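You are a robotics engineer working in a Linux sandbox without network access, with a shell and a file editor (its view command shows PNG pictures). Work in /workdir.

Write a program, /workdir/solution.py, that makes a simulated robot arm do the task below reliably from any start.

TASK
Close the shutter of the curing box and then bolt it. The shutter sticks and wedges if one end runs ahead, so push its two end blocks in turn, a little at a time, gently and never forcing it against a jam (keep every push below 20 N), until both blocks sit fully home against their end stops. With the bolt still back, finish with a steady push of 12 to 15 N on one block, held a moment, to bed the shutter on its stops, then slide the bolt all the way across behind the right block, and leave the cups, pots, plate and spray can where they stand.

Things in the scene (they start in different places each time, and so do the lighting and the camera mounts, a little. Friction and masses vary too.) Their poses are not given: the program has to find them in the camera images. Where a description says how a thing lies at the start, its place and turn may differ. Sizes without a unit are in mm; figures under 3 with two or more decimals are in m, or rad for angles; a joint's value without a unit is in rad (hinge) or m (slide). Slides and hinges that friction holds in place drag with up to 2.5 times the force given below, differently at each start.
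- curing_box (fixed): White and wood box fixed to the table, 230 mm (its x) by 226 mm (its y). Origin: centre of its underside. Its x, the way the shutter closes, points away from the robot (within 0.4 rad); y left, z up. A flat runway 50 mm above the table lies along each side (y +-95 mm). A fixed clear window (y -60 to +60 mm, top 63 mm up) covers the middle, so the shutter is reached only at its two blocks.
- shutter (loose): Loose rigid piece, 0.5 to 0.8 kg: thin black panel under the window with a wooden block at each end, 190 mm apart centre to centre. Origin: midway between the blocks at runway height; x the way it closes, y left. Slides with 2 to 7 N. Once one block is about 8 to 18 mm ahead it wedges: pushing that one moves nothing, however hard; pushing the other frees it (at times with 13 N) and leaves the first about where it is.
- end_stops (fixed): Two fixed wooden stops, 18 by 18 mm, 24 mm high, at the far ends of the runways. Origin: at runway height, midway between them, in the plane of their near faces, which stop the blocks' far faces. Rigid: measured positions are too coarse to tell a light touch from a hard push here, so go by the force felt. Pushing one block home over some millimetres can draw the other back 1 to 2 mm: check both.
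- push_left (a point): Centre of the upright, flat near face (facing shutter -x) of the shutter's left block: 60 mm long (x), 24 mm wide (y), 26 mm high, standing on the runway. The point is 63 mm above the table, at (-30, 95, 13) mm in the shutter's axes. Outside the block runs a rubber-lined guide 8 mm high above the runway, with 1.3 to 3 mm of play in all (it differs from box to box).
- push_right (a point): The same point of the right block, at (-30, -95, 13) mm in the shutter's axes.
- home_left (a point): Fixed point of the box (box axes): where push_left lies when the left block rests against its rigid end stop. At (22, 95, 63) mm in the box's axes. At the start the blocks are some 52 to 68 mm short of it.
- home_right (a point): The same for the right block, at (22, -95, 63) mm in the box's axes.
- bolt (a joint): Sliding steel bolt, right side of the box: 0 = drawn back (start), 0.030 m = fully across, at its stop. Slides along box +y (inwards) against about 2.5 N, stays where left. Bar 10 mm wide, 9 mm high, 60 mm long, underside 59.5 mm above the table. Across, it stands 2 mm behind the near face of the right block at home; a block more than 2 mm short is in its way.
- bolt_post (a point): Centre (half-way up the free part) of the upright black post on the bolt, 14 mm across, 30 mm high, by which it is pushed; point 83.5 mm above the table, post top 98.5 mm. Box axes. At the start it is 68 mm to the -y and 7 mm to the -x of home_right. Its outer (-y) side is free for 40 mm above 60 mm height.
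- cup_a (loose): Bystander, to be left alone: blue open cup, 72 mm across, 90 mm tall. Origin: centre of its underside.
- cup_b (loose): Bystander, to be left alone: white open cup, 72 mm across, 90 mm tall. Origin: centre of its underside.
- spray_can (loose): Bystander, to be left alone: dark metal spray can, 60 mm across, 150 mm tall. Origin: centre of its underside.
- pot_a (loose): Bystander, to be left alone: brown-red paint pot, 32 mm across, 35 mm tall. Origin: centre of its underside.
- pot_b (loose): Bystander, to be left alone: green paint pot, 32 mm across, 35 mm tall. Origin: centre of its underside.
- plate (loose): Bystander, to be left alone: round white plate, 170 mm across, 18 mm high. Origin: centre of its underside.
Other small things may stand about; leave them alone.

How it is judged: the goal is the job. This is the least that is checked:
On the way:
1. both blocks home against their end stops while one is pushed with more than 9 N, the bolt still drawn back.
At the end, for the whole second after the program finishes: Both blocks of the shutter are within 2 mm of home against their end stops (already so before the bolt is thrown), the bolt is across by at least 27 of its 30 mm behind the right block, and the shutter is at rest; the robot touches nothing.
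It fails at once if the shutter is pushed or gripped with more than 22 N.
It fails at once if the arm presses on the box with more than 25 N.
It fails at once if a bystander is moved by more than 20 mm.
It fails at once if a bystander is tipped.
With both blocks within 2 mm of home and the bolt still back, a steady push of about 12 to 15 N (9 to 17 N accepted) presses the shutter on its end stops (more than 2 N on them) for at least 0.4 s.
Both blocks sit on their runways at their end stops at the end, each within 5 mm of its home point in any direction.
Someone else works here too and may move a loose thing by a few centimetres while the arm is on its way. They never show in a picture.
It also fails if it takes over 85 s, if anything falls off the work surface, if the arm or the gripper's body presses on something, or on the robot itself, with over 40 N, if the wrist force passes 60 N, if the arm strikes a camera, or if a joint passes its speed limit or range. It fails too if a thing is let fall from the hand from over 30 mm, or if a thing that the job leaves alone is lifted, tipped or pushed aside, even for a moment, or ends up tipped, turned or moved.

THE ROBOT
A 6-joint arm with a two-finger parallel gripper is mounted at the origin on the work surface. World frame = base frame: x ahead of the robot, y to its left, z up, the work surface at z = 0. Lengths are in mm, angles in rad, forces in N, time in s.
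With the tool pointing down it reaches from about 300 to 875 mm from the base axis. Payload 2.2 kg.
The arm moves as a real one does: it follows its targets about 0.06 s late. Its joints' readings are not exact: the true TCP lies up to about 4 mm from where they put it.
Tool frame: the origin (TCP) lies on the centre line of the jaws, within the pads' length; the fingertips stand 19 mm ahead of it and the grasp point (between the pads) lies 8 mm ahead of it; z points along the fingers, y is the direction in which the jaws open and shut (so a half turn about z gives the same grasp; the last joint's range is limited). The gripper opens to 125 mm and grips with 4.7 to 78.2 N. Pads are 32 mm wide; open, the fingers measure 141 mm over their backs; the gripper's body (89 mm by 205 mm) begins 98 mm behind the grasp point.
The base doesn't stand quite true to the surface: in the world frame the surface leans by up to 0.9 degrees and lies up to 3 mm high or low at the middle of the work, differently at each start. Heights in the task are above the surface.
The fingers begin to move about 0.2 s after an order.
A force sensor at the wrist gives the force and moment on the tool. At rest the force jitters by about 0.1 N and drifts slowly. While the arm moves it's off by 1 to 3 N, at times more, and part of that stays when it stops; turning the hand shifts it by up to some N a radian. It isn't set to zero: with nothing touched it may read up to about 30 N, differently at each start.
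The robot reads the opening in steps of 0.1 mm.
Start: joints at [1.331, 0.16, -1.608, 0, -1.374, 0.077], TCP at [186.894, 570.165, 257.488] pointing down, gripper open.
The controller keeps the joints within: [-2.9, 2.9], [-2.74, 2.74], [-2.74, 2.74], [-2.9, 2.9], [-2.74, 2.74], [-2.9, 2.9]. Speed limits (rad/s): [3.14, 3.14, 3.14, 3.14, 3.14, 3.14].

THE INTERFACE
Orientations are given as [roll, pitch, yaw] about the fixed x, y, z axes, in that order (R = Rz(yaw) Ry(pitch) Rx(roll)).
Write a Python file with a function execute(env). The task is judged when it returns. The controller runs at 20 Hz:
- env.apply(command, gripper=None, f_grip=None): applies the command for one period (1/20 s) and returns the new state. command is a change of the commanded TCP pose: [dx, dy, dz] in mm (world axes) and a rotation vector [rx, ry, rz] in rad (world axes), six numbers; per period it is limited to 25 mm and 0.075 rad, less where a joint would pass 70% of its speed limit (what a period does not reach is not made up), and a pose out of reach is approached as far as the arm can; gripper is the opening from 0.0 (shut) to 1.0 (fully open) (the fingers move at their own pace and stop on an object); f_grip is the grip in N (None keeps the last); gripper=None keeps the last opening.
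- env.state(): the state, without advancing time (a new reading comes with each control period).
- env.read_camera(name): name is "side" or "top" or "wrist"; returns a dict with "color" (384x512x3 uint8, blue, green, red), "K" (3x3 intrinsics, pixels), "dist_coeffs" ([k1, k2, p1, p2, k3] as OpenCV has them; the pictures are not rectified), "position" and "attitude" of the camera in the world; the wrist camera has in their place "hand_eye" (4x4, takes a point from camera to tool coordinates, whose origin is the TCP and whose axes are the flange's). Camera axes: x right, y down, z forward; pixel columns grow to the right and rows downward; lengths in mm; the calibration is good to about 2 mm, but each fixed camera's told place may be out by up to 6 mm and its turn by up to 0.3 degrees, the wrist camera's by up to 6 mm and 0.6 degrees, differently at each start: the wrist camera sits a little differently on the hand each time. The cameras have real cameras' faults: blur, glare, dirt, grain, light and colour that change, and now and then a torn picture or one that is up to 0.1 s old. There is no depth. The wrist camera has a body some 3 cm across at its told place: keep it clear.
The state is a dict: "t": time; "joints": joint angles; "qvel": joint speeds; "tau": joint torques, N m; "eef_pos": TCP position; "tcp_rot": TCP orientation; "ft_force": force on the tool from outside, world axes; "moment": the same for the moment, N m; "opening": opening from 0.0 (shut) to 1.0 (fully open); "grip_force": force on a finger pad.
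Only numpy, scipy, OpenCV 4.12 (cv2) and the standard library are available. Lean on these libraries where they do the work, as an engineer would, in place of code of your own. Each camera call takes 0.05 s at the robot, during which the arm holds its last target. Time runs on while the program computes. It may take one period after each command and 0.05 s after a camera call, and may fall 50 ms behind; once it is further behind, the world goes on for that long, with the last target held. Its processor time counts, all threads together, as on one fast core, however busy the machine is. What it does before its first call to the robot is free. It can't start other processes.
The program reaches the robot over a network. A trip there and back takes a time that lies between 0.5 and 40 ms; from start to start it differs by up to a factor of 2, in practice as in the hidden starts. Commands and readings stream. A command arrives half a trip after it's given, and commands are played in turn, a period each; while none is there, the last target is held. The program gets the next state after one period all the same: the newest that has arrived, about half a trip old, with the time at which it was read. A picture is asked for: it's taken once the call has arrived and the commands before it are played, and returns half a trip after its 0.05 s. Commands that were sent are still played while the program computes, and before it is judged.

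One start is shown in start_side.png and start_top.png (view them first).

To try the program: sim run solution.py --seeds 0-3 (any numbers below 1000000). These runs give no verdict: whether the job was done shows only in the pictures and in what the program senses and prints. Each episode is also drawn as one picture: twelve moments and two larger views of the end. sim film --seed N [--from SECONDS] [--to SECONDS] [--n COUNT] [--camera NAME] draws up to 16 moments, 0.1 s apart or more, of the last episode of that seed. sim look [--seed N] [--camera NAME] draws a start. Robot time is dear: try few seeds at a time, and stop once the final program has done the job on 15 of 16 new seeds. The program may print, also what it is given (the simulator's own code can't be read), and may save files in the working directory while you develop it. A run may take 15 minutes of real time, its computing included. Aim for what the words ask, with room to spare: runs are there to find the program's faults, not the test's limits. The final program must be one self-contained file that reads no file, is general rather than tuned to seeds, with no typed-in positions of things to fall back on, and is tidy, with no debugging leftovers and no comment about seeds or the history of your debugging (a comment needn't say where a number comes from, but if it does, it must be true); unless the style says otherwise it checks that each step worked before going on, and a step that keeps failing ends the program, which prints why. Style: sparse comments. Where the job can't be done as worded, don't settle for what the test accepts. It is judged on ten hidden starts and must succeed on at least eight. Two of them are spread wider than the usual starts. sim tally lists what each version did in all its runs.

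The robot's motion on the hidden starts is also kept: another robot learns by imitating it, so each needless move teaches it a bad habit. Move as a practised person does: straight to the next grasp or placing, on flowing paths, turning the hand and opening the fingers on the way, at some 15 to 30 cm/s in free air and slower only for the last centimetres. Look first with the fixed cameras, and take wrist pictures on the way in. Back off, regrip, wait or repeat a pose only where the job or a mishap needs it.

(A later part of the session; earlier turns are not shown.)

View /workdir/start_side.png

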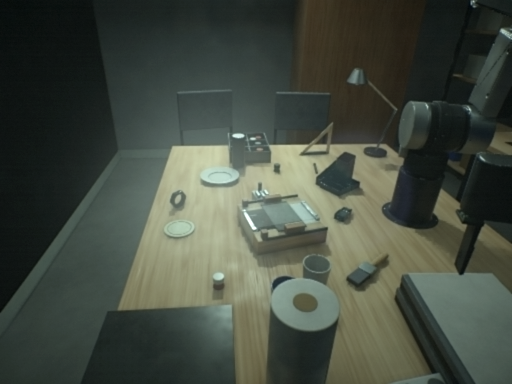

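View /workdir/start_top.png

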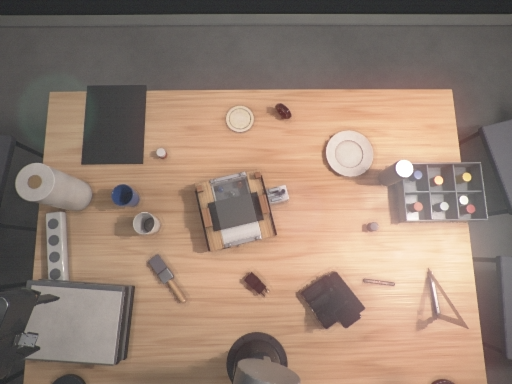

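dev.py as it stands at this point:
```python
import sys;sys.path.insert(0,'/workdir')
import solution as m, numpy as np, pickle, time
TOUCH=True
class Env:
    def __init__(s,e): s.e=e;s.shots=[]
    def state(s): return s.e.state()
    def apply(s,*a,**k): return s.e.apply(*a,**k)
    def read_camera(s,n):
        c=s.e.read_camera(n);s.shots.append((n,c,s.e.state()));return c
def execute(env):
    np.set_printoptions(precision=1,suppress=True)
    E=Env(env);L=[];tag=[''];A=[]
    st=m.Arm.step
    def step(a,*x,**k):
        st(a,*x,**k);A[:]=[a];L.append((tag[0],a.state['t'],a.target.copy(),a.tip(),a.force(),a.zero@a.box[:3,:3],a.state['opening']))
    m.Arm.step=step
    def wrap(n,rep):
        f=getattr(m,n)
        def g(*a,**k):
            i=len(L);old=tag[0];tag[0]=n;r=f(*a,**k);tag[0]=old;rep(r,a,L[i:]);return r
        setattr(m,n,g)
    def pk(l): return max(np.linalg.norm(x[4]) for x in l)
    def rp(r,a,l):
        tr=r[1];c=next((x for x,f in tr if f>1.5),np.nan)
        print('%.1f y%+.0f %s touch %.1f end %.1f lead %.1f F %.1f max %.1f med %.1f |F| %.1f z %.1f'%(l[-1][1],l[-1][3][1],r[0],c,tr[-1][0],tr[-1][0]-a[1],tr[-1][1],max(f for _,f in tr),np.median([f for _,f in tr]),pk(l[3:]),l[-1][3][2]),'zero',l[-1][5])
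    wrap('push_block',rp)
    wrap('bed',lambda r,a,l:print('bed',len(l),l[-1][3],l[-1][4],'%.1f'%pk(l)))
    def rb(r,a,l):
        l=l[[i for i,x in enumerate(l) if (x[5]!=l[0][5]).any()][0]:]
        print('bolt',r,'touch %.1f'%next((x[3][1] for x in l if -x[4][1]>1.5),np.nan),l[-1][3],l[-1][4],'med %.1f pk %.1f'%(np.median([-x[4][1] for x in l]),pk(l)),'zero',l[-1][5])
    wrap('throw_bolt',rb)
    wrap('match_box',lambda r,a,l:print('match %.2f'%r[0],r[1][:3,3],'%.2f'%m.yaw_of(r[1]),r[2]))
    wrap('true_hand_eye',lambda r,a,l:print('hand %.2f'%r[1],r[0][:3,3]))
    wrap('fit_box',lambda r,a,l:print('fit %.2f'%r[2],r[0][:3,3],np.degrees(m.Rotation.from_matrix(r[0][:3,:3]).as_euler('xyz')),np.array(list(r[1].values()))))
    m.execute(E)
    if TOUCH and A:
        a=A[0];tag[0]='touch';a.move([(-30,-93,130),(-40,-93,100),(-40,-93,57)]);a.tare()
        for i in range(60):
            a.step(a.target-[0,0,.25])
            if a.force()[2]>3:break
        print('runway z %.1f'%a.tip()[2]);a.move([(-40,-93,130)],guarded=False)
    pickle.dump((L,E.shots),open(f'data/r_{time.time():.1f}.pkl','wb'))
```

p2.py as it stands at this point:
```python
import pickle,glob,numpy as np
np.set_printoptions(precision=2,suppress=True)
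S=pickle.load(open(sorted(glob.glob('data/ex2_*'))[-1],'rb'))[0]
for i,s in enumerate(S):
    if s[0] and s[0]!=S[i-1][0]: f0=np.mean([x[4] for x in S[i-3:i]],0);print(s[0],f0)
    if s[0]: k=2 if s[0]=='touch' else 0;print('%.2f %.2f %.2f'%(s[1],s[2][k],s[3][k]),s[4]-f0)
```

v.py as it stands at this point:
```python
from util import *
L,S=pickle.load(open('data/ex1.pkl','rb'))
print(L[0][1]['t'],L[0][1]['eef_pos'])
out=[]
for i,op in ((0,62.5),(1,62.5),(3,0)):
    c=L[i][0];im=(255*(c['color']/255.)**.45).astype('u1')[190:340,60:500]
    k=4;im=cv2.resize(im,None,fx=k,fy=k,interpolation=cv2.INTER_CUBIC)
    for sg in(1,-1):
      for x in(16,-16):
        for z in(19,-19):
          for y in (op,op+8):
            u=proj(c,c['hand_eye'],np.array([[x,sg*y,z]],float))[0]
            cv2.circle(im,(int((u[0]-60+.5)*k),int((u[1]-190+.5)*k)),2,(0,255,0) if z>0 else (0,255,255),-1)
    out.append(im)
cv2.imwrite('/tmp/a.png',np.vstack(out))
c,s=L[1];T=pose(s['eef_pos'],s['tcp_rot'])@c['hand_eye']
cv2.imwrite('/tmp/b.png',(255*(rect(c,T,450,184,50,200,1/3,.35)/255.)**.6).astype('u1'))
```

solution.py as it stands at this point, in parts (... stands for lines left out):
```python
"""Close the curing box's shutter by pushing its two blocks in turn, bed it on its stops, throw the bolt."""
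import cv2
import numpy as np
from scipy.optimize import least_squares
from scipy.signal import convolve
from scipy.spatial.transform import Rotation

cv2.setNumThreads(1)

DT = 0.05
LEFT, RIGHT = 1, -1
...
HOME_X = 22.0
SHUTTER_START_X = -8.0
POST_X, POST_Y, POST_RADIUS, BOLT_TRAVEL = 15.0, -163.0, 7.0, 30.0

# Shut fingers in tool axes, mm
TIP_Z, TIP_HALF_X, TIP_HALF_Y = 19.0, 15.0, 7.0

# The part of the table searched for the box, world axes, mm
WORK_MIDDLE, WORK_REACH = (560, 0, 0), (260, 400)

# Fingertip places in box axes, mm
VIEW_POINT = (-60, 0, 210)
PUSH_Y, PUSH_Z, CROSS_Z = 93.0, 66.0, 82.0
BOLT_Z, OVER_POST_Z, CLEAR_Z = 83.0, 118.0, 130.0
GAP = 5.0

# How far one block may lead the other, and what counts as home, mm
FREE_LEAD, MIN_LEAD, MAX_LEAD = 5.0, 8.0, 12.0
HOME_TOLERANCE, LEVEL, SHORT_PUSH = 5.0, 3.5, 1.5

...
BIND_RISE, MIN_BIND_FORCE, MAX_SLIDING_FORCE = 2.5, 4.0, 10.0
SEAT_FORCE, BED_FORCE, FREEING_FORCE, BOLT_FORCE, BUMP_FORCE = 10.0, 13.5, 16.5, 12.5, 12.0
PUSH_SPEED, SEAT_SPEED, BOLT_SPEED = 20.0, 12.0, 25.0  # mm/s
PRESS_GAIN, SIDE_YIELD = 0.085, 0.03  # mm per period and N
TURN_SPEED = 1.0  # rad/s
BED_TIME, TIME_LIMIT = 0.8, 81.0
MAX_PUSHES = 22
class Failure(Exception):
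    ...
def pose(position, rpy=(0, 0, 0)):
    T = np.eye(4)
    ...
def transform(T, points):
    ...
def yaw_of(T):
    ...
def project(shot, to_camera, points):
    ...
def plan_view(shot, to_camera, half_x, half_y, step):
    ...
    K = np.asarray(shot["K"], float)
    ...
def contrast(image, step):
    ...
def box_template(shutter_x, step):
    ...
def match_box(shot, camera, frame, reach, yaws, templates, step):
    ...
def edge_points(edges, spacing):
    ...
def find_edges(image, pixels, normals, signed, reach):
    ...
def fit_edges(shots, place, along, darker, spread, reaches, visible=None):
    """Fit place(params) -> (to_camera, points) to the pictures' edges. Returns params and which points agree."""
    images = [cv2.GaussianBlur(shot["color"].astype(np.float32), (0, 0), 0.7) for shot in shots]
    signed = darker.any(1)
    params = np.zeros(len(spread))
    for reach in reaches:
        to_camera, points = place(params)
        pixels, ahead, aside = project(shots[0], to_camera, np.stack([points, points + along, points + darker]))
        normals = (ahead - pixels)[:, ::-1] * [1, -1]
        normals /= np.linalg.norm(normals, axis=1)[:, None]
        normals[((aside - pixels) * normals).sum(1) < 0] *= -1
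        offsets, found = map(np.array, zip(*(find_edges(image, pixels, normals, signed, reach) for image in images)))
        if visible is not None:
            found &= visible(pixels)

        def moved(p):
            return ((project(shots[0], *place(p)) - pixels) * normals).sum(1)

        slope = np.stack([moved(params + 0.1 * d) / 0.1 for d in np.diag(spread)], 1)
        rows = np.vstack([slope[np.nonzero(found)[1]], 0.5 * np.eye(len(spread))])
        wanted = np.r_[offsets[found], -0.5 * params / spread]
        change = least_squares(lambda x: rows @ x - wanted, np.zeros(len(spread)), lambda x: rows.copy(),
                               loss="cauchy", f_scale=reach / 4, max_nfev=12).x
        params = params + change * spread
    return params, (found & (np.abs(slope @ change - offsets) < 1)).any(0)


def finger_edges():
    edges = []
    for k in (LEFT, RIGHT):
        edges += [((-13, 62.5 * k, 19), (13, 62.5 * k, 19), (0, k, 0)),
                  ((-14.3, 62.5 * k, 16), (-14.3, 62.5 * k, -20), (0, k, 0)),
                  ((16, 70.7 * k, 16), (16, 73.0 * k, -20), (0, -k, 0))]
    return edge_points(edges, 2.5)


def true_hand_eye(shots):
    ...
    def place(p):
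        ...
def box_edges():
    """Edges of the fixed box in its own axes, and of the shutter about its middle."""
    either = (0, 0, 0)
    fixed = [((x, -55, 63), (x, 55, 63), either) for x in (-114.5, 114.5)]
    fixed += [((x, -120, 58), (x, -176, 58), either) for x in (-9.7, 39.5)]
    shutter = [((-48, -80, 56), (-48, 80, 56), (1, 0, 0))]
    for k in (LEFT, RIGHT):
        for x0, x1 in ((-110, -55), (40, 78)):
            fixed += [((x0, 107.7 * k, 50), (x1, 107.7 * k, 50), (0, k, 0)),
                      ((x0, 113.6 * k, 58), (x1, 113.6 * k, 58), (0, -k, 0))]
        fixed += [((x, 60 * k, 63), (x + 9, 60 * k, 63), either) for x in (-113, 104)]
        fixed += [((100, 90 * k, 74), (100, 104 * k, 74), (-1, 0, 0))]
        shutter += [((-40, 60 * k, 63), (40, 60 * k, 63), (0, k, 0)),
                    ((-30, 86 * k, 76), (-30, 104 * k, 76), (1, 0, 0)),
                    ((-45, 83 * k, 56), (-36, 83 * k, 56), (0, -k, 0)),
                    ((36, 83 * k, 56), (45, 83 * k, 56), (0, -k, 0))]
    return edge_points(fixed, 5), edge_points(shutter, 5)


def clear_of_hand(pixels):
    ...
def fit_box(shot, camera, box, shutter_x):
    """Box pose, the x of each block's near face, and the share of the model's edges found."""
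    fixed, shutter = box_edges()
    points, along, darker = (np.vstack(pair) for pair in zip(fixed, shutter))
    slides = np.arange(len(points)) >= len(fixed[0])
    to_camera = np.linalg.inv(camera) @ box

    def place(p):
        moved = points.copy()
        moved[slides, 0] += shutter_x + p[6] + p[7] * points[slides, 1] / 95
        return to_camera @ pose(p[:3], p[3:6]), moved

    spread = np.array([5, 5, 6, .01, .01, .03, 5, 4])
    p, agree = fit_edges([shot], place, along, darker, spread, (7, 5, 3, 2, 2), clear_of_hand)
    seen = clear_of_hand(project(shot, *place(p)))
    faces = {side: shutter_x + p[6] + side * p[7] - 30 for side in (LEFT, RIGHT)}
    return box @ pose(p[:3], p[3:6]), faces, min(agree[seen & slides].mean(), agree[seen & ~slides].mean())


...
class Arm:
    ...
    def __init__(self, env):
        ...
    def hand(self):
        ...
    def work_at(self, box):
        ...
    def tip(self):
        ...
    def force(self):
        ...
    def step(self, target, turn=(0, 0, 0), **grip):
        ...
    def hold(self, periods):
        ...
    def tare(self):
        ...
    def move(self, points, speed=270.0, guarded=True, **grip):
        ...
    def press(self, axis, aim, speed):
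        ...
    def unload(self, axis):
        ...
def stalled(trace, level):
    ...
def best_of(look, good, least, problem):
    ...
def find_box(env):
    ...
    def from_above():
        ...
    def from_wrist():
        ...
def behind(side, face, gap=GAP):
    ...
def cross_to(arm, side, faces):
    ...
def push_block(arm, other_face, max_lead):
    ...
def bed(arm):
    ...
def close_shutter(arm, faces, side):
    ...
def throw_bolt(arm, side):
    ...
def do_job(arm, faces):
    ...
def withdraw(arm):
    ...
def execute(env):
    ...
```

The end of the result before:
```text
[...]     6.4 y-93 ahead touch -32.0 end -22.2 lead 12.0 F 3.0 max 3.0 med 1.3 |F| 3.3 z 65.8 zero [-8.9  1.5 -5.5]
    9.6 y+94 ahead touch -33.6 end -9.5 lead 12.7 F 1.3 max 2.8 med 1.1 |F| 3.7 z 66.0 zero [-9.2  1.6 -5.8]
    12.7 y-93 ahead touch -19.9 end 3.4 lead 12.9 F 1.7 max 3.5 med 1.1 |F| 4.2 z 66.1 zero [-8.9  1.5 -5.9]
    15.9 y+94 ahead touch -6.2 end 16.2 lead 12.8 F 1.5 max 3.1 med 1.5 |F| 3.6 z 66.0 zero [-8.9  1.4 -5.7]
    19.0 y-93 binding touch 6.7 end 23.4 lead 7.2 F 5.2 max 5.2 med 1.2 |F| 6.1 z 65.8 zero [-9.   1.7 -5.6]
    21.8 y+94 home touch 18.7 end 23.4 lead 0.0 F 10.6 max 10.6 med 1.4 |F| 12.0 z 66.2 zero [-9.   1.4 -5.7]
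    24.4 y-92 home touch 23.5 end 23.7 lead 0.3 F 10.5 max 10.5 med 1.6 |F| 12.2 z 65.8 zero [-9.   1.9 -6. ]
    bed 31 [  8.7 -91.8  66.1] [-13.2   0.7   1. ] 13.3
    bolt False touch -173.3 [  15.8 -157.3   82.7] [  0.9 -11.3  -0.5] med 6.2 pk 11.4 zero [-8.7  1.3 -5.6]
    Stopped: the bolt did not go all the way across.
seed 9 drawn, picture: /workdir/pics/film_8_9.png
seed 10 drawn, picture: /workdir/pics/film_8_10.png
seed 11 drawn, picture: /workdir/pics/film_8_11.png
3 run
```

```bash
cd /workdir; sim film --seed 11 --from 26 --to 32 --n 12 --camera wrist; cat > look.py <<'E'
import sys;sys.path.insert(0,'/workdir')
exec(open('/workdir/dev.py').read().replace("    m.execute(E)","    m.do_job=lambda a,f:a.move([(-75,-93,120),(-75,-93,72)],gripper=0.);m.withdraw=lambda a:0;m.execute(E)").replace("a.move([(-30,-93,130),(-40,-93,100),(-40,-93,57)]);a.tare()","a.move([(-78,-90,66)]);a.tare()").replace("range(60)","range(70)").replace("[0,0,.25]","[0,0,.35]").replace(";a.move([(-40,-93,130)],guarded=False)",";L.append(('z',a.tip()[2],a.box))"))
E
sim run look.py --seeds 11
```

```text
picture: /workdir/pics/part_0_11.png
seed 11: ran (7.94 s, 0.42 s of it while the program computed)
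  peaks (forces smoothed over 0.04 s; joint_speed as a share of its limit): {'wrist_N': 10.11, 'joint_speed': 0.18}
  printed:
    match 0.66 [568.  48.   0.] -0.36 -8.0
    hand 0.93 [  80.5  -22.7 -184.9]
    match 0.59 [566.9  45.2   0. ] -0.40 -2
    fit 0.67 [570.1  47.7  -6.9] [  3.1   0.  -21.8] [-34.2 -36.3]
    hand 0.95 [  80.9  -22.9 -184.7]
    match 0.60 [566.9  45.2   0. ] -0.40 -2
    fit 0.61 [570.   45.4  -2.8] [  1.9  -0.  -21.9] [-35.4 -36.5]
    hand 0.95 [  81.2  -23.1 -184.6]
    match 0.60 [566.9  45.2   0. ] -0.40 -2
    fit 0.60 [569.6  45.5  -2.6] [  1.9  -0.  -21.9] [-35.4 -36.3]
    hand 0.95 [  81.3  -23.2 -184.5]
    match 0.60 [566.9  45.2   0. ] -0.40 -2
    fit 0.61 [569.5  45.6  -2.7] [  1.9  -0.  -21.9] [-35.4 -36.3]
    Shutter closed, bedded and bolted.
    runway z 59.4
seed 11 drawn, picture: /workdir/pics/film_9_11.png
1 run
```

```bash
cd /workdir; cat > off.py <<'E'
import pickle,glob,sys,numpy as np,cv2,importlib
import solution as m
np.set_printoptions(precision=1,suppress=True)
fine={x:m.box_template(x,3) for x in range(-44,41,6)};co={-8:m.box_template(-8,4)}
def load(f):
    L,sh=pickle.load(open(f,'rb'));top=[c for n,c,s in sh if n=='top'][0];W=[(c,s) for n,c,s in sh if n=='wrist']
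    B=m.match_box(top,m.pose(top['position'],top['attitude']),m.pose(m.WORK_MIDDLE),m.WORK_REACH,np.arange(-.66,.67,.06),co,4)[1]
    return L,B,W
def run(B,W,j,draw=None):
    H,q=m.true_hand_eye([W[0][0],W[j][0]]);c,s=W[j];C=m.pose(s['eef_pos'],s['tcp_rot'])@H
    _,B1,sx=m.match_box(c,C,B,(30,30),(-.04,0,.04),fine,3);B2,f,q2=m.fit_box(c,C,B1,sx)
    if draw is not None:
        im=cv2.resize(c['color'],None,fx=3,fy=3,interpolation=cv2.INTER_CUBIC)
        fx,sh=m.box_edges();P=sh[0].copy();P[:,0]+=(f[1]+f[-1])/2+30+(f[1]-f[-1])/2*P[:,1]/95
        for u in np.vstack([m.project(c,np.linalg.inv(C)@B2,np.vstack([fx[0],P])),m.project(c,np.linalg.inv(H),m.finger_edges()[0])]): cv2.circle(im,tuple(((u+.5)*3).astype(int).tolist()),1,(0,200,0),-1)
        draw.append(im[:960,300:1400])
    return H,q,B2,f,q2
if __name__=='__main__':
    D=[]
    for i in sys.argv[1:]:
        L,B,W=load(sorted(glob.glob('data/r_*'))[int(i)]);r=run(B,W,1,D);print(r[1],r[4],r[2][:3,3])
    cv2.imwrite('/tmp/a.png',np.hstack(D))
E
python3 off.py -1 -2
```

View /tmp/a.png

View /workdir/pics/part_0_11.png

```text
0.9342105263157895 0.6259541984732825 [571.5  46.   -2.4]
1.0 0.7625 [ 594.7 -125.3   -3.1]
```

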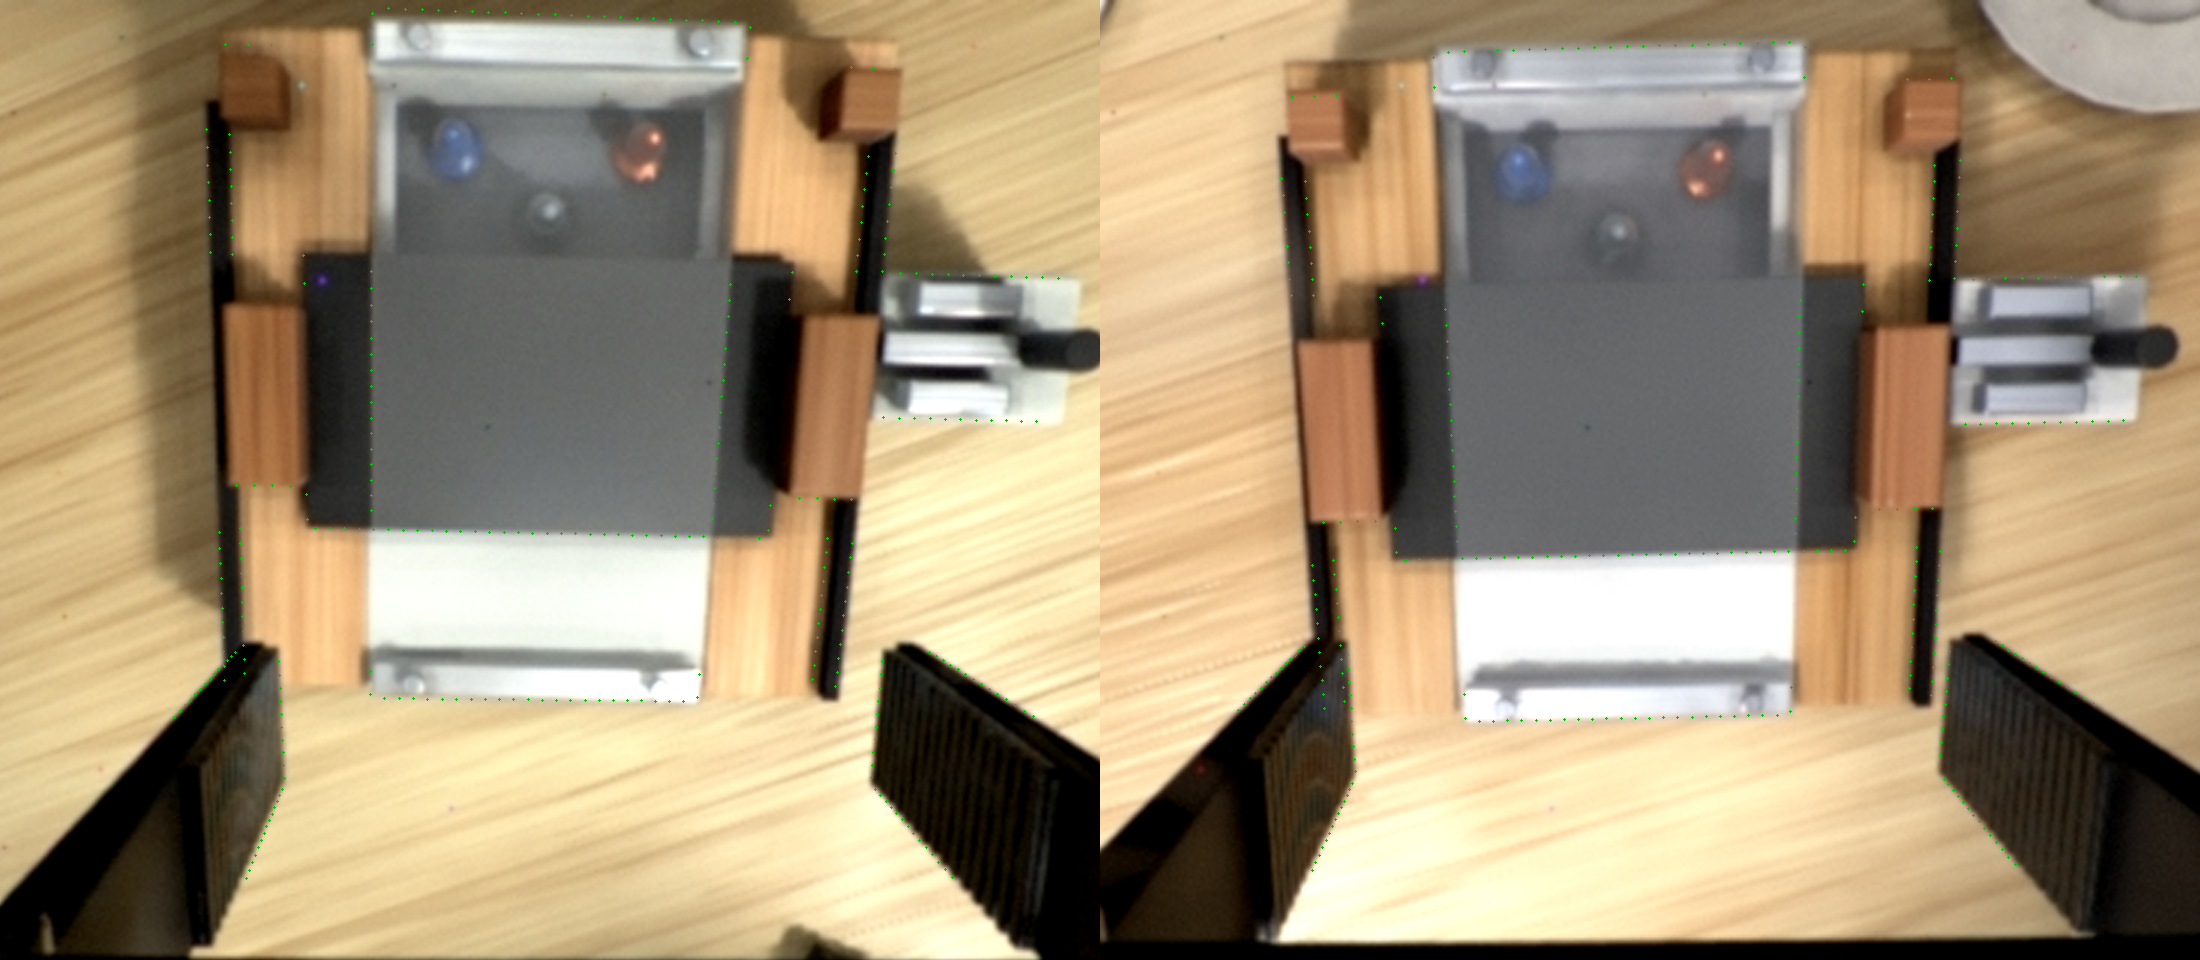

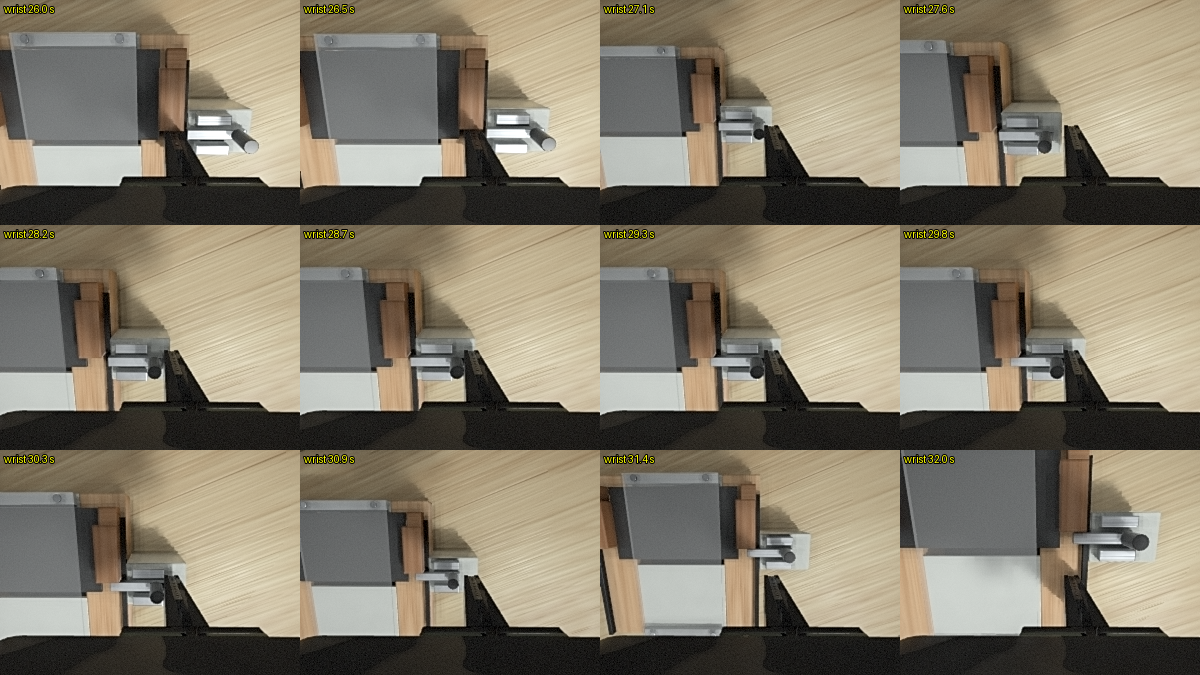

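```bash
cd /workdir; python3 - <<'E'
s=open('solution.py').read()
a=s.index("        rows = np.vstack([slope");b=s.index("        params = params + change * spread")
s=s[:a]+'''        rows, wanted = slope[np.nonzero(found)[1]], offsets[found]
        change = np.zeros(len(spread))
        for scale in reach * np.array([1, 0.5, 0.3, 0.25, 0.25]):
            weight = 1 / np.sqrt(1 + ((rows @ change - wanted) / scale) ** 2) / EDGE_NOISE
            change = np.linalg.lstsq(np.vstack([rows * weight[:, None], np.eye(len(spread))]),
                                     np.r_[wanted * weight, -params / spread], rcond=None)[0]
'''+s[b:]
s=s.replace("from scipy.optimize import least_squares\n","").replace("# Fingertip places","EDGE_NOISE = 1.0  # pixels\n\n# Fingertip places")
open('solution.py','w').write(s)
E
cat > bun.py <<'E'
from off import *
from scipy.optimize import least_squares
F=sorted(glob.glob('data/r_*'));tz=[53.1,53.5,53.3,54.0,59.4]
D=[]
for f in F:
    L,B,W=load(f);D.append((B,W))
S,top,w0,w1,s=pickle.load(open(sorted(glob.glob('data/ex2_*'))[-1],'rb'));D.append((m.pose([510,78,0],[0,0,-.33]),[(w0,None),(w1,s)]))
L,S=pickle.load(open('data/ex1.pkl','rb'));D.append((m.pose([452,178,0],[0,0,.36]),L[:2]))
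truez=[-2.5,6.2,2.4,.3,2.5,1.4,np.nan]
if __name__=='__main__':
  for (B,W),z in zip(D,truez):
   for j in range(1,len(W)):
    H,q,B2,f,q2=run(B,W,j);c,s=W[j];C=m.pose(s['eef_pos'],s['tcp_rot'])@H
    dH=np.linalg.inv(c['hand_eye'])@H
    print('%.2f %.2f'%(q,q2),dH[:3,3],np.degrees(m.Rotation.from_matrix(dH[:3,:3]).as_rotvec()),B2[:3,3],'zerr %.1f'%(B2[2,3]-z),np.degrees(m.Rotation.from_matrix(B2[:3,:3]).as_euler('xyz')),c['K'][[0,1,0,1],[0,1,2,2]],(100*c['dist_coeffs'][:2]))
E
python3 bun.py
```

```text
1.00 0.79 [-0.8 -1.9  4.4] [-0.   0.1  0.3] [485.3 -32.4  -5.9] zerr -3.4 [ 0.4 -0.2  3.6] [345.9 345.8 256.3 191.8] [-2.8  1.8]
1.00 0.81 [-1.1  0.7 -2. ] [-0.1  0.1  0.5] [504.3 -37.3   2.5] zerr -3.7 [  0.5   0.4 -19.4] [345.9 345.8 256.3 191.8] [-2.8  1.8]
1.00 0.88 [-3.2 -1.7  3.4] [-0.1 -0.1  0.1] [ 595.3 -112.5    0.1] zerr -2.3 [ 0.6  0.1 12.6] [345.9 345.8 256.3 191.8] [-2.8  1.8]
1.00 0.75 [ 2.8 -3.9 -1.7] [-0.   0.1  0.3] [ 596.6 -125.4   -2.2] zerr -2.5 [ -0.3  -0.1 -16. ] [345.9 345.8 256.3 191.8] [-2.8  1.8]
0.97 0.68 [-3.  -5.5 -0.9] [-0.  -0.1 -0. ] [571.5  44.6  -3.2] zerr -5.7 [  0.5  -0.4 -21.7] [345.9 345.8 256.3 191.8] [-2.8  1.8]
0.97 0.57 [-3.  -5.5 -0.9] [-0.  -0.1 -0. ] [571.6  44.5  -3.5] zerr -6.0 [  0.4  -0.5 -21.5] [345.9 345.8 256.3 191.8] [-2.8  1.8]
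0.97 0.60 [-3.  -5.5 -0.9] [-0.  -0.1 -0. ] [571.5  44.7  -2.9] zerr -5.4 [  0.6  -0.4 -21.6] [345.9 345.8 256.3 191.8] [-2.8  1.8]
0.97 0.63 [-3.  -5.5 -0.9] [-0.  -0.1 -0. ] [571.3  44.7  -3. ] zerr -5.5 [  0.5  -0.4 -21.6] [345.9 345.8 256.3 191.8] [-2.8  1.8]
1.00 0.93 [-1.8 -5.4  0. ] [-0.  -0.1 -0.1] [512.4  77.   -0.3] zerr -1.7 [  0.6  -0.2 -18.9] [345.9 345.8 256.3 191.8] [-2.8  1.8]
1.00 0.85 [ 2.9 -3.8  2.3] [0.  0.1 0.3] [453.1 175.9   0.6] zerr nan [ 0.5  0.5 20.8] [345.9 345.8 256.3 191.8] [-2.8  1.8]
```

```bash
cd /workdir; cat > res.py <<'E'
from bun import *
cap=[];ep=m.edge_points
m.edge_points=lambda e,s:(cap.append((e,s)),ep(e,s))[1]
m.box_edges();m.finger_edges();m.edge_points=ep
R={}
for (B,W) in D:
    H,q,B2,f,q2=run(B,W,1);c,s=W[1];C=m.pose(s['eef_pos'],s['tcp_rot'])@H
    im=cv2.GaussianBlur(c['color'].astype('f4'),(0,0),.7)
    for g,(es,sp) in enumerate(cap):
        for e in es:
            P,al,dk=ep([e],sp);T=np.linalg.inv(C)@B2 if g<2 else np.linalg.inv(H)
            if g==1: P[:,0]+=(f[1]+f[-1])/2+30+(f[1]-f[-1])/2*P[:,1]/95
            out=np.array([1,0,0.]) if abs(al[0,1])>.5 else np.array([0,np.sign(P[0,1]),0])
            px,ah,asd,o=m.project(c,T,np.stack([P,P+al,P+dk,P+out]));n=(ah-px)[:,::-1]*[1,-1];n/=np.linalg.norm(n,axis=1)[:,None];n[((asd-px)*n).sum(1)<0]*=-1
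            of,ok=m.find_edges(im,px,n,dk.any(1),4)
            if g<2: ok&=m.clear_of_hand(px)
            R.setdefault((g,e[0],e[1]),[]).append(np.median((of/((o-px)*n).sum(1))[ok]) if ok.any() else np.nan)
for k,v in R.items(): print('%-62s'%str(k),' '.join('%5.1f'%x for x in v))
E
python3 res.py; python3 - <<'E'
import cv2,pickle,glob,numpy as np
F=sorted(glob.glob('/workdir/data/r_*'))
I=[[c for n,c,s in pickle.load(open(f,'rb'))[1] if n=='wrist'][1]['color'] for f in F]
cv2.imwrite('/tmp/a.png',np.vstack([cv2.resize(i[:130,150:480],None,fx=5,fy=5,interpolation=cv2.INTER_CUBIC) for i in (I[0],I[3],I[4])]))
E
```

View /tmp/a.png

```text
(0, (-114.5, -55, 63), (-114.5, 55, 63))                         0.6   0.4   0.3   0.9   1.5   0.2   0.1
(0, (114.5, -55, 63), (114.5, 55, 63))                          -1.1   3.2  -0.5  -0.1  -0.9  -0.1  -0.2
(0, (-9.7, -120, 58), (-9.7, -176, 58))                          3.0  -0.7  -0.2  -0.3   2.2  -0.3   0.7
(0, (39.5, -120, 58), (39.5, -176, 58))                          0.3   0.4   0.1  -0.8  -2.4   0.1  -0.7
(0, (-110, 107.7, 50), (-55, 107.7, 50))                        -3.3   0.4   nan  -1.3   1.4  -3.9   nan
(0, (-110, 113.6, 58), (-55, 113.6, 58))                         1.2   0.3   1.4   1.4   1.2   1.0   nan
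(0, (40, 107.7, 50), (78, 107.7, 50))                           -3.7   0.1   0.1  -2.1   0.8   nan  -4.0
(0, (40, 113.6, 58), (78, 113.6, 58))                            0.7  -0.0   0.6   0.4   0.7   0.4   0.1
(0, (-113, 60, 63), (-104, 60, 63))                              0.7  -0.9  -0.5   0.6   0.3  -0.7   1.2
(0, (104, 60, 63), (113, 60, 63))                               -1.4  -1.2   0.0   0.5  -1.2  -0.5   0.8
(0, (100, 90, 74), (100, 104, 74))                               0.7   1.9   0.2   2.6   0.2   0.1   1.2
(0, (-110, -107.7, 50), (-55, -107.7, 50))                       0.1  -1.0  -0.1   0.3  -1.6   0.1   nan
(0, (-110, -113.6, 58), (-55, -113.6, 58))                      -0.6  -0.0  -0.2  -0.3  -0.2  -0.3   nan
(0, (40, -107.7, 50), (78, -107.7, 50))                          0.2  -1.0  -0.0   0.0  -3.5   0.1  -0.2
(0, (40, -113.6, 58), (78, -113.6, 58))                         -0.0  -0.2  -0.4  -0.5  -0.1  -0.4  -0.3
(0, (-113, -60, 63), (-104, -60, 63))                           -0.9   0.3  -1.0  -0.9  -0.1  -0.6  -0.8
(0, (104, -60, 63), (113, -60, 63))                             -0.1  -0.8  -0.8  -0.6  -0.7   0.3  -0.6
(0, (100, -90, 74), (100, -104, 74))                            -0.4   0.8   0.3   1.9   0.6  -0.0   1.1
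(1, (-48, -80, 56), (-48, 80, 56))                               0.1   0.0   0.0   0.0   0.0   0.0   0.0
(1, (-40, 60, 63), (40, 60, 63))                                 0.0  -0.1  -0.2   0.1  -0.2  -0.3   0.0
(1, (-30, 86, 76), (-30, 104, 76))                               0.5  -0.4  -1.9   3.6  -0.2  -0.3   0.4
(1, (-45, 83, 56), (-36, 83, 56))                               -0.7   1.1   0.5   1.9   2.0   0.6   1.8
(1, (36, 83, 56), (45, 83, 56))                                  1.3   0.7   0.5   1.6   1.6   0.5   1.0
(1, (-40, -60, 63), (40, -60, 63))                               0.9   0.5   0.6   0.9   0.5   0.8   0.4
(1, (-30, -86, 76), (-30, -104, 76))                            -4.0   2.8  -0.2  -3.4  -0.8  -0.6  -0.2
(1, (-45, -83, 56), (-36, -83, 56))                              1.4   0.8   1.4   1.1   1.3   0.8   1.1
(1, (36, -83, 56), (45, -83, 56))                                1.9   0.7   0.6   1.2   0.9   3.8   0.5
(2, (-13, 62.5, 19), (13, 62.5, 19))                            -0.0   0.0  -0.0  -0.2   0.0   0.0  -2.1
(2, (-14.3, 62.5, 16), (-14.3, 62.5, -20))                       0.3   0.5   0.4   0.5   0.3   0.4   0.4
(2, (16, 70.7, 16), (16, 73.0, -20))                            -0.1  -0.3  -0.3  -0.3  -0.3  -0.4  -0.3
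(2, (-13, -62.5, 19), (13, -62.5, 19))                           0.0   0.0  -0.0   0.0  -0.1  -0.0   1.4
(2, (-14.3, -62.5, 16), (-14.3, -62.5, -20))                     0.4   0.4   0.3   0.4   0.5   0.4   0.4
(2, (16, -70.7, 16), (16, -73.0, -20))                          -0.4  -0.3  -0.3  -0.3  -0.2  -0.2  -0.2
```

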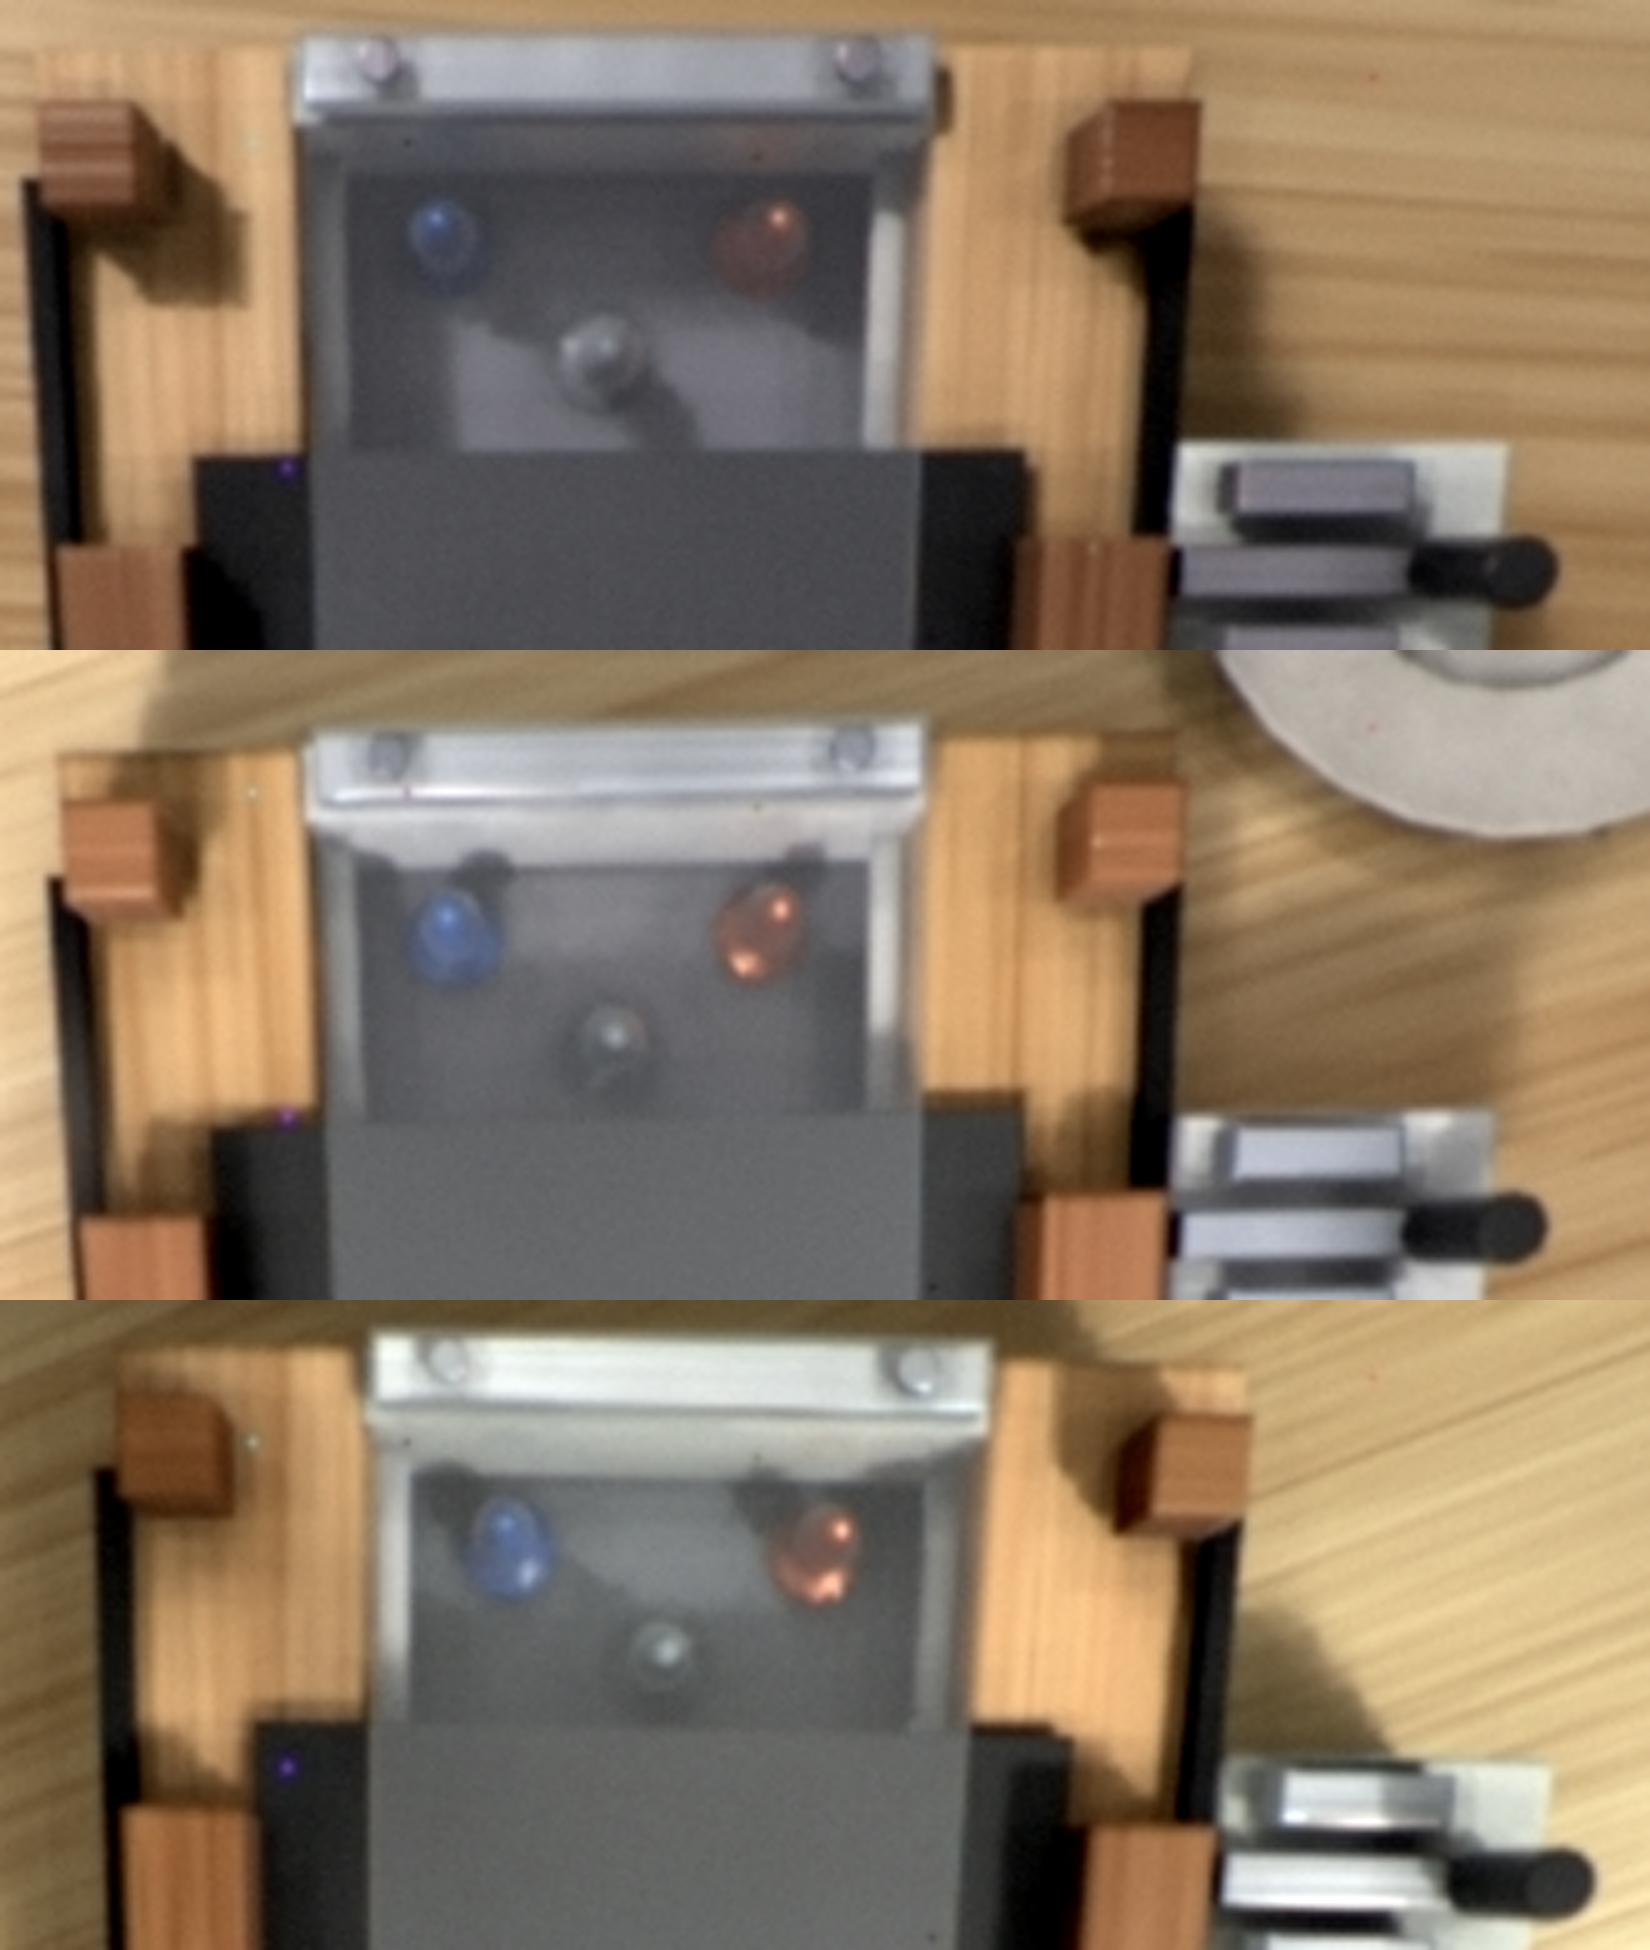

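```bash
cd /workdir; python3 - <<'E'
s=open('solution.py').read()
def rep(a,b):
    global s
    assert s.count(a)==1,a
    s=s.replace(a,b)
a=s.index("    either = (0, 0, 0)");b=s.index("    return edge_points(fixed")
s=s[:a]+'''    either = (0, 0, 0)
    fixed = [((x, -55, 63), (x, 55, 63), either) for x in (-113.2, 113.4)]
    fixed += [((x, -120, 58), (x, -176, 58), either) for x in (-9.7, 39.2)]
    shutter = [((-47.7, -80, 56), (-47.7, 80, 56), (1, 0, 0))]
    for k in (LEFT, RIGHT):
        fixed += [((x0, 113 * k, 58), (x1, 113 * k, 58), (0, -k, 0)) for x0, x1 in ((-110, -55), (40, 78))]
        fixed += [((x, 59.3 * k, 63), (x + 8, 59.3 * k, 63), either) for x in (-112, 104)]
        fixed += [((100, 90 * k, 74), (100, 104 * k, 74), (-1, 0, 0))]
        shutter += [((-40, 60 * k, 63), (40, 60 * k, 63), (0, k, 0)),
                    ((-30, 86 * k, 76), (-30, 104 * k, 76), (1, 0, 0)),
                    ((-45, 83.3 * k, 56), (-36, 83.3 * k, 56), (0, -k, 0)),
                    ((36, 83.3 * k, 56), (45, 83.3 * k, 56), (0, -k, 0))]
'''+s[b:]
rep("[5, 5, 6, .01, .01, .03, 5, 4]","[5, 5, 4, .006, .006, .03, 5, 4]")
rep("((-14.3, 62.5 * k, 16), (-14.3, 62.5 * k, -20)","((-14.0, 62.5 * k, 16), (-14.0, 62.5 * k, -20)")
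rep("((16, 70.7 * k, 16), (16, 73.0 * k, -20)","((16, 70.4 * k, 16), (16, 72.6 * k, -20)")
rep("93.0, 66.0, 82.0","93.0, 64.5, 81.0");rep("83.0, 118.0, 130.0","84.0, 117.0, 130.0")
open('solution.py','w').write(s)
E
cat > chk.py <<'E'
from bun import *
T=[(-40,-93,-3.7),(-40,-93,5.3),(-40,-93,1.3),(-40,-93,1.6),(-78,-90,-2.4),(-75,-94,-.25),(0,0,np.nan)]
rng=np.random.default_rng(0)
def deg(c,k):
    c=dict(c);i=c['color'].astype('f4')
    if k==1:i=i*1.9+25
    if k==2:i=i*.3+rng.normal(0,4,i.shape)
    if k==3:i=cv2.GaussianBlur(i,(0,0),2.0)
    if k==4:i=i+rng.normal(0,14,i.shape)
    if k>=5:
        y,x=np.mgrid[:384,:512];g=np.exp(-((x-rng.uniform(170,400))**2+(y-rng.uniform(30,250))**2)/2/50**2)[...,None];i=i+230*g if k%2 else i*(1-.9*g)
    c['color']=i.clip(0,255).astype('u1');return c
for (B,W),t in zip(D,T):
    H,q,B0,f0,q2=run(B,W,1)
    print('%.2f %.2f'%(q,q2),B0[:3,3],'zerr %.1f'%(m.transform(B0,[t[0],t[1],0])[2]-t[2]),np.degrees(m.Rotation.from_matrix(B0[:3,:3]).as_euler('xyz')),np.array([f0[1],f0[-1]]))
    P=lambda f:np.array([[f[1],95,63],[f[-1],-95,63],[15,-163,83]]);o=[]
    for k in range(9):
        H,q,B2,f,q2=run(B@m.pose(np.r_[rng.uniform(-15,15,2),0],[0,0,rng.uniform(-.04,.04)]),[(deg(c,k),s) for c,s in W[:2]],1)
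        o.append('%.1f(%.2f,%.2f)'%(np.abs(m.transform(B2,P(f))-m.transform(B0,P(f0))).max(),q,q2))
    print('    ',*o)
E
python3 chk.py
```

```text
1.00 0.85 [484.9 -32.7  -4.1] zerr -0.7 [ 0.2 -0.   3.7] [-43.6 -39.1]
     0.1(1.00,0.84) 4.1(1.00,0.74) 0.4(1.00,0.76) 0.7(1.00,0.91) 2.1(1.00,0.79) 0.8(1.00,0.80) 0.1(1.00,0.82) 1.1(1.00,0.66) 0.1(1.00,0.84)
1.00 0.86 [503.8 -37.5   3.9] zerr -1.5 [  0.1   0.1 -19.2] [-37.5 -38.4]
     0.1(1.00,0.86) 2.4(1.00,0.47) 0.1(1.00,0.84) 0.3(1.00,0.90) 0.3(1.00,0.89) 0.9(1.00,0.64) 0.2(1.00,0.86) 0.6(1.00,0.85) 0.1(1.00,0.86)
1.00 0.80 [ 594.9 -112.7    2. ] zerr 0.2 [ 0.4  0.  12.8] [-44.8 -45.5]
     0.1(1.00,0.83) 1.3(1.00,0.52) 0.2(1.00,0.80) 1.2(1.00,0.89) 0.3(1.00,0.80) 1.0(1.00,0.65) 0.1(1.00,0.85) 1.2(1.00,0.68) 0.8(1.00,0.84)
1.00 0.84 [ 596.8 -125.     0.4] zerr -1.6 [  0.2   0.  -16.1] [-36.4 -36.2]
     0.0(1.00,0.84) 2.2(1.00,0.60) 0.1(1.00,0.84) 0.8(1.00,0.89) 0.3(1.00,0.83) 0.4(1.00,0.83) 0.2(1.00,0.84) 3.3(1.00,0.68) 0.1(1.00,0.84)
1.00 0.72 [571.2  44.6  -2.7] zerr -0.6 [  0.2  -0.1 -21.7] [-34.9 -35.4]
     0.0(1.00,0.73) 1.8(0.88,0.51) 0.1(1.00,0.70) 1.0(1.00,0.92) 0.2(1.00,0.70) 2.6(1.00,0.64) 0.1(1.00,0.71) 0.6(1.00,0.74) 0.2(1.00,0.70)
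1.00 0.93 [512.2  77.    2.4] zerr 2.1 [  0.3  -0.  -18.8] [-38.2 -38.6]
     0.0(1.00,0.93) 1.8(1.00,0.41) 0.1(1.00,0.88) 0.5(1.00,0.90) 0.3(1.00,0.89) 0.5(1.00,0.66) 0.1(1.00,0.89) 1.5(1.00,0.71) 0.2(1.00,0.84)
1.00 0.79 [453.2 176.1   3.5] zerr nan [ 0.2  0.3 20.6] [-39.4 -40.4]
     0.0(1.00,0.78) 2.5(1.00,0.77) 3.4(1.00,0.76) 0.7(1.00,0.91) 2.7(1.00,0.80) 0.6(1.00,0.78) 0.1(1.00,0.77) 0.0(1.00,0.79) 0.1(1.00,0.80)
```

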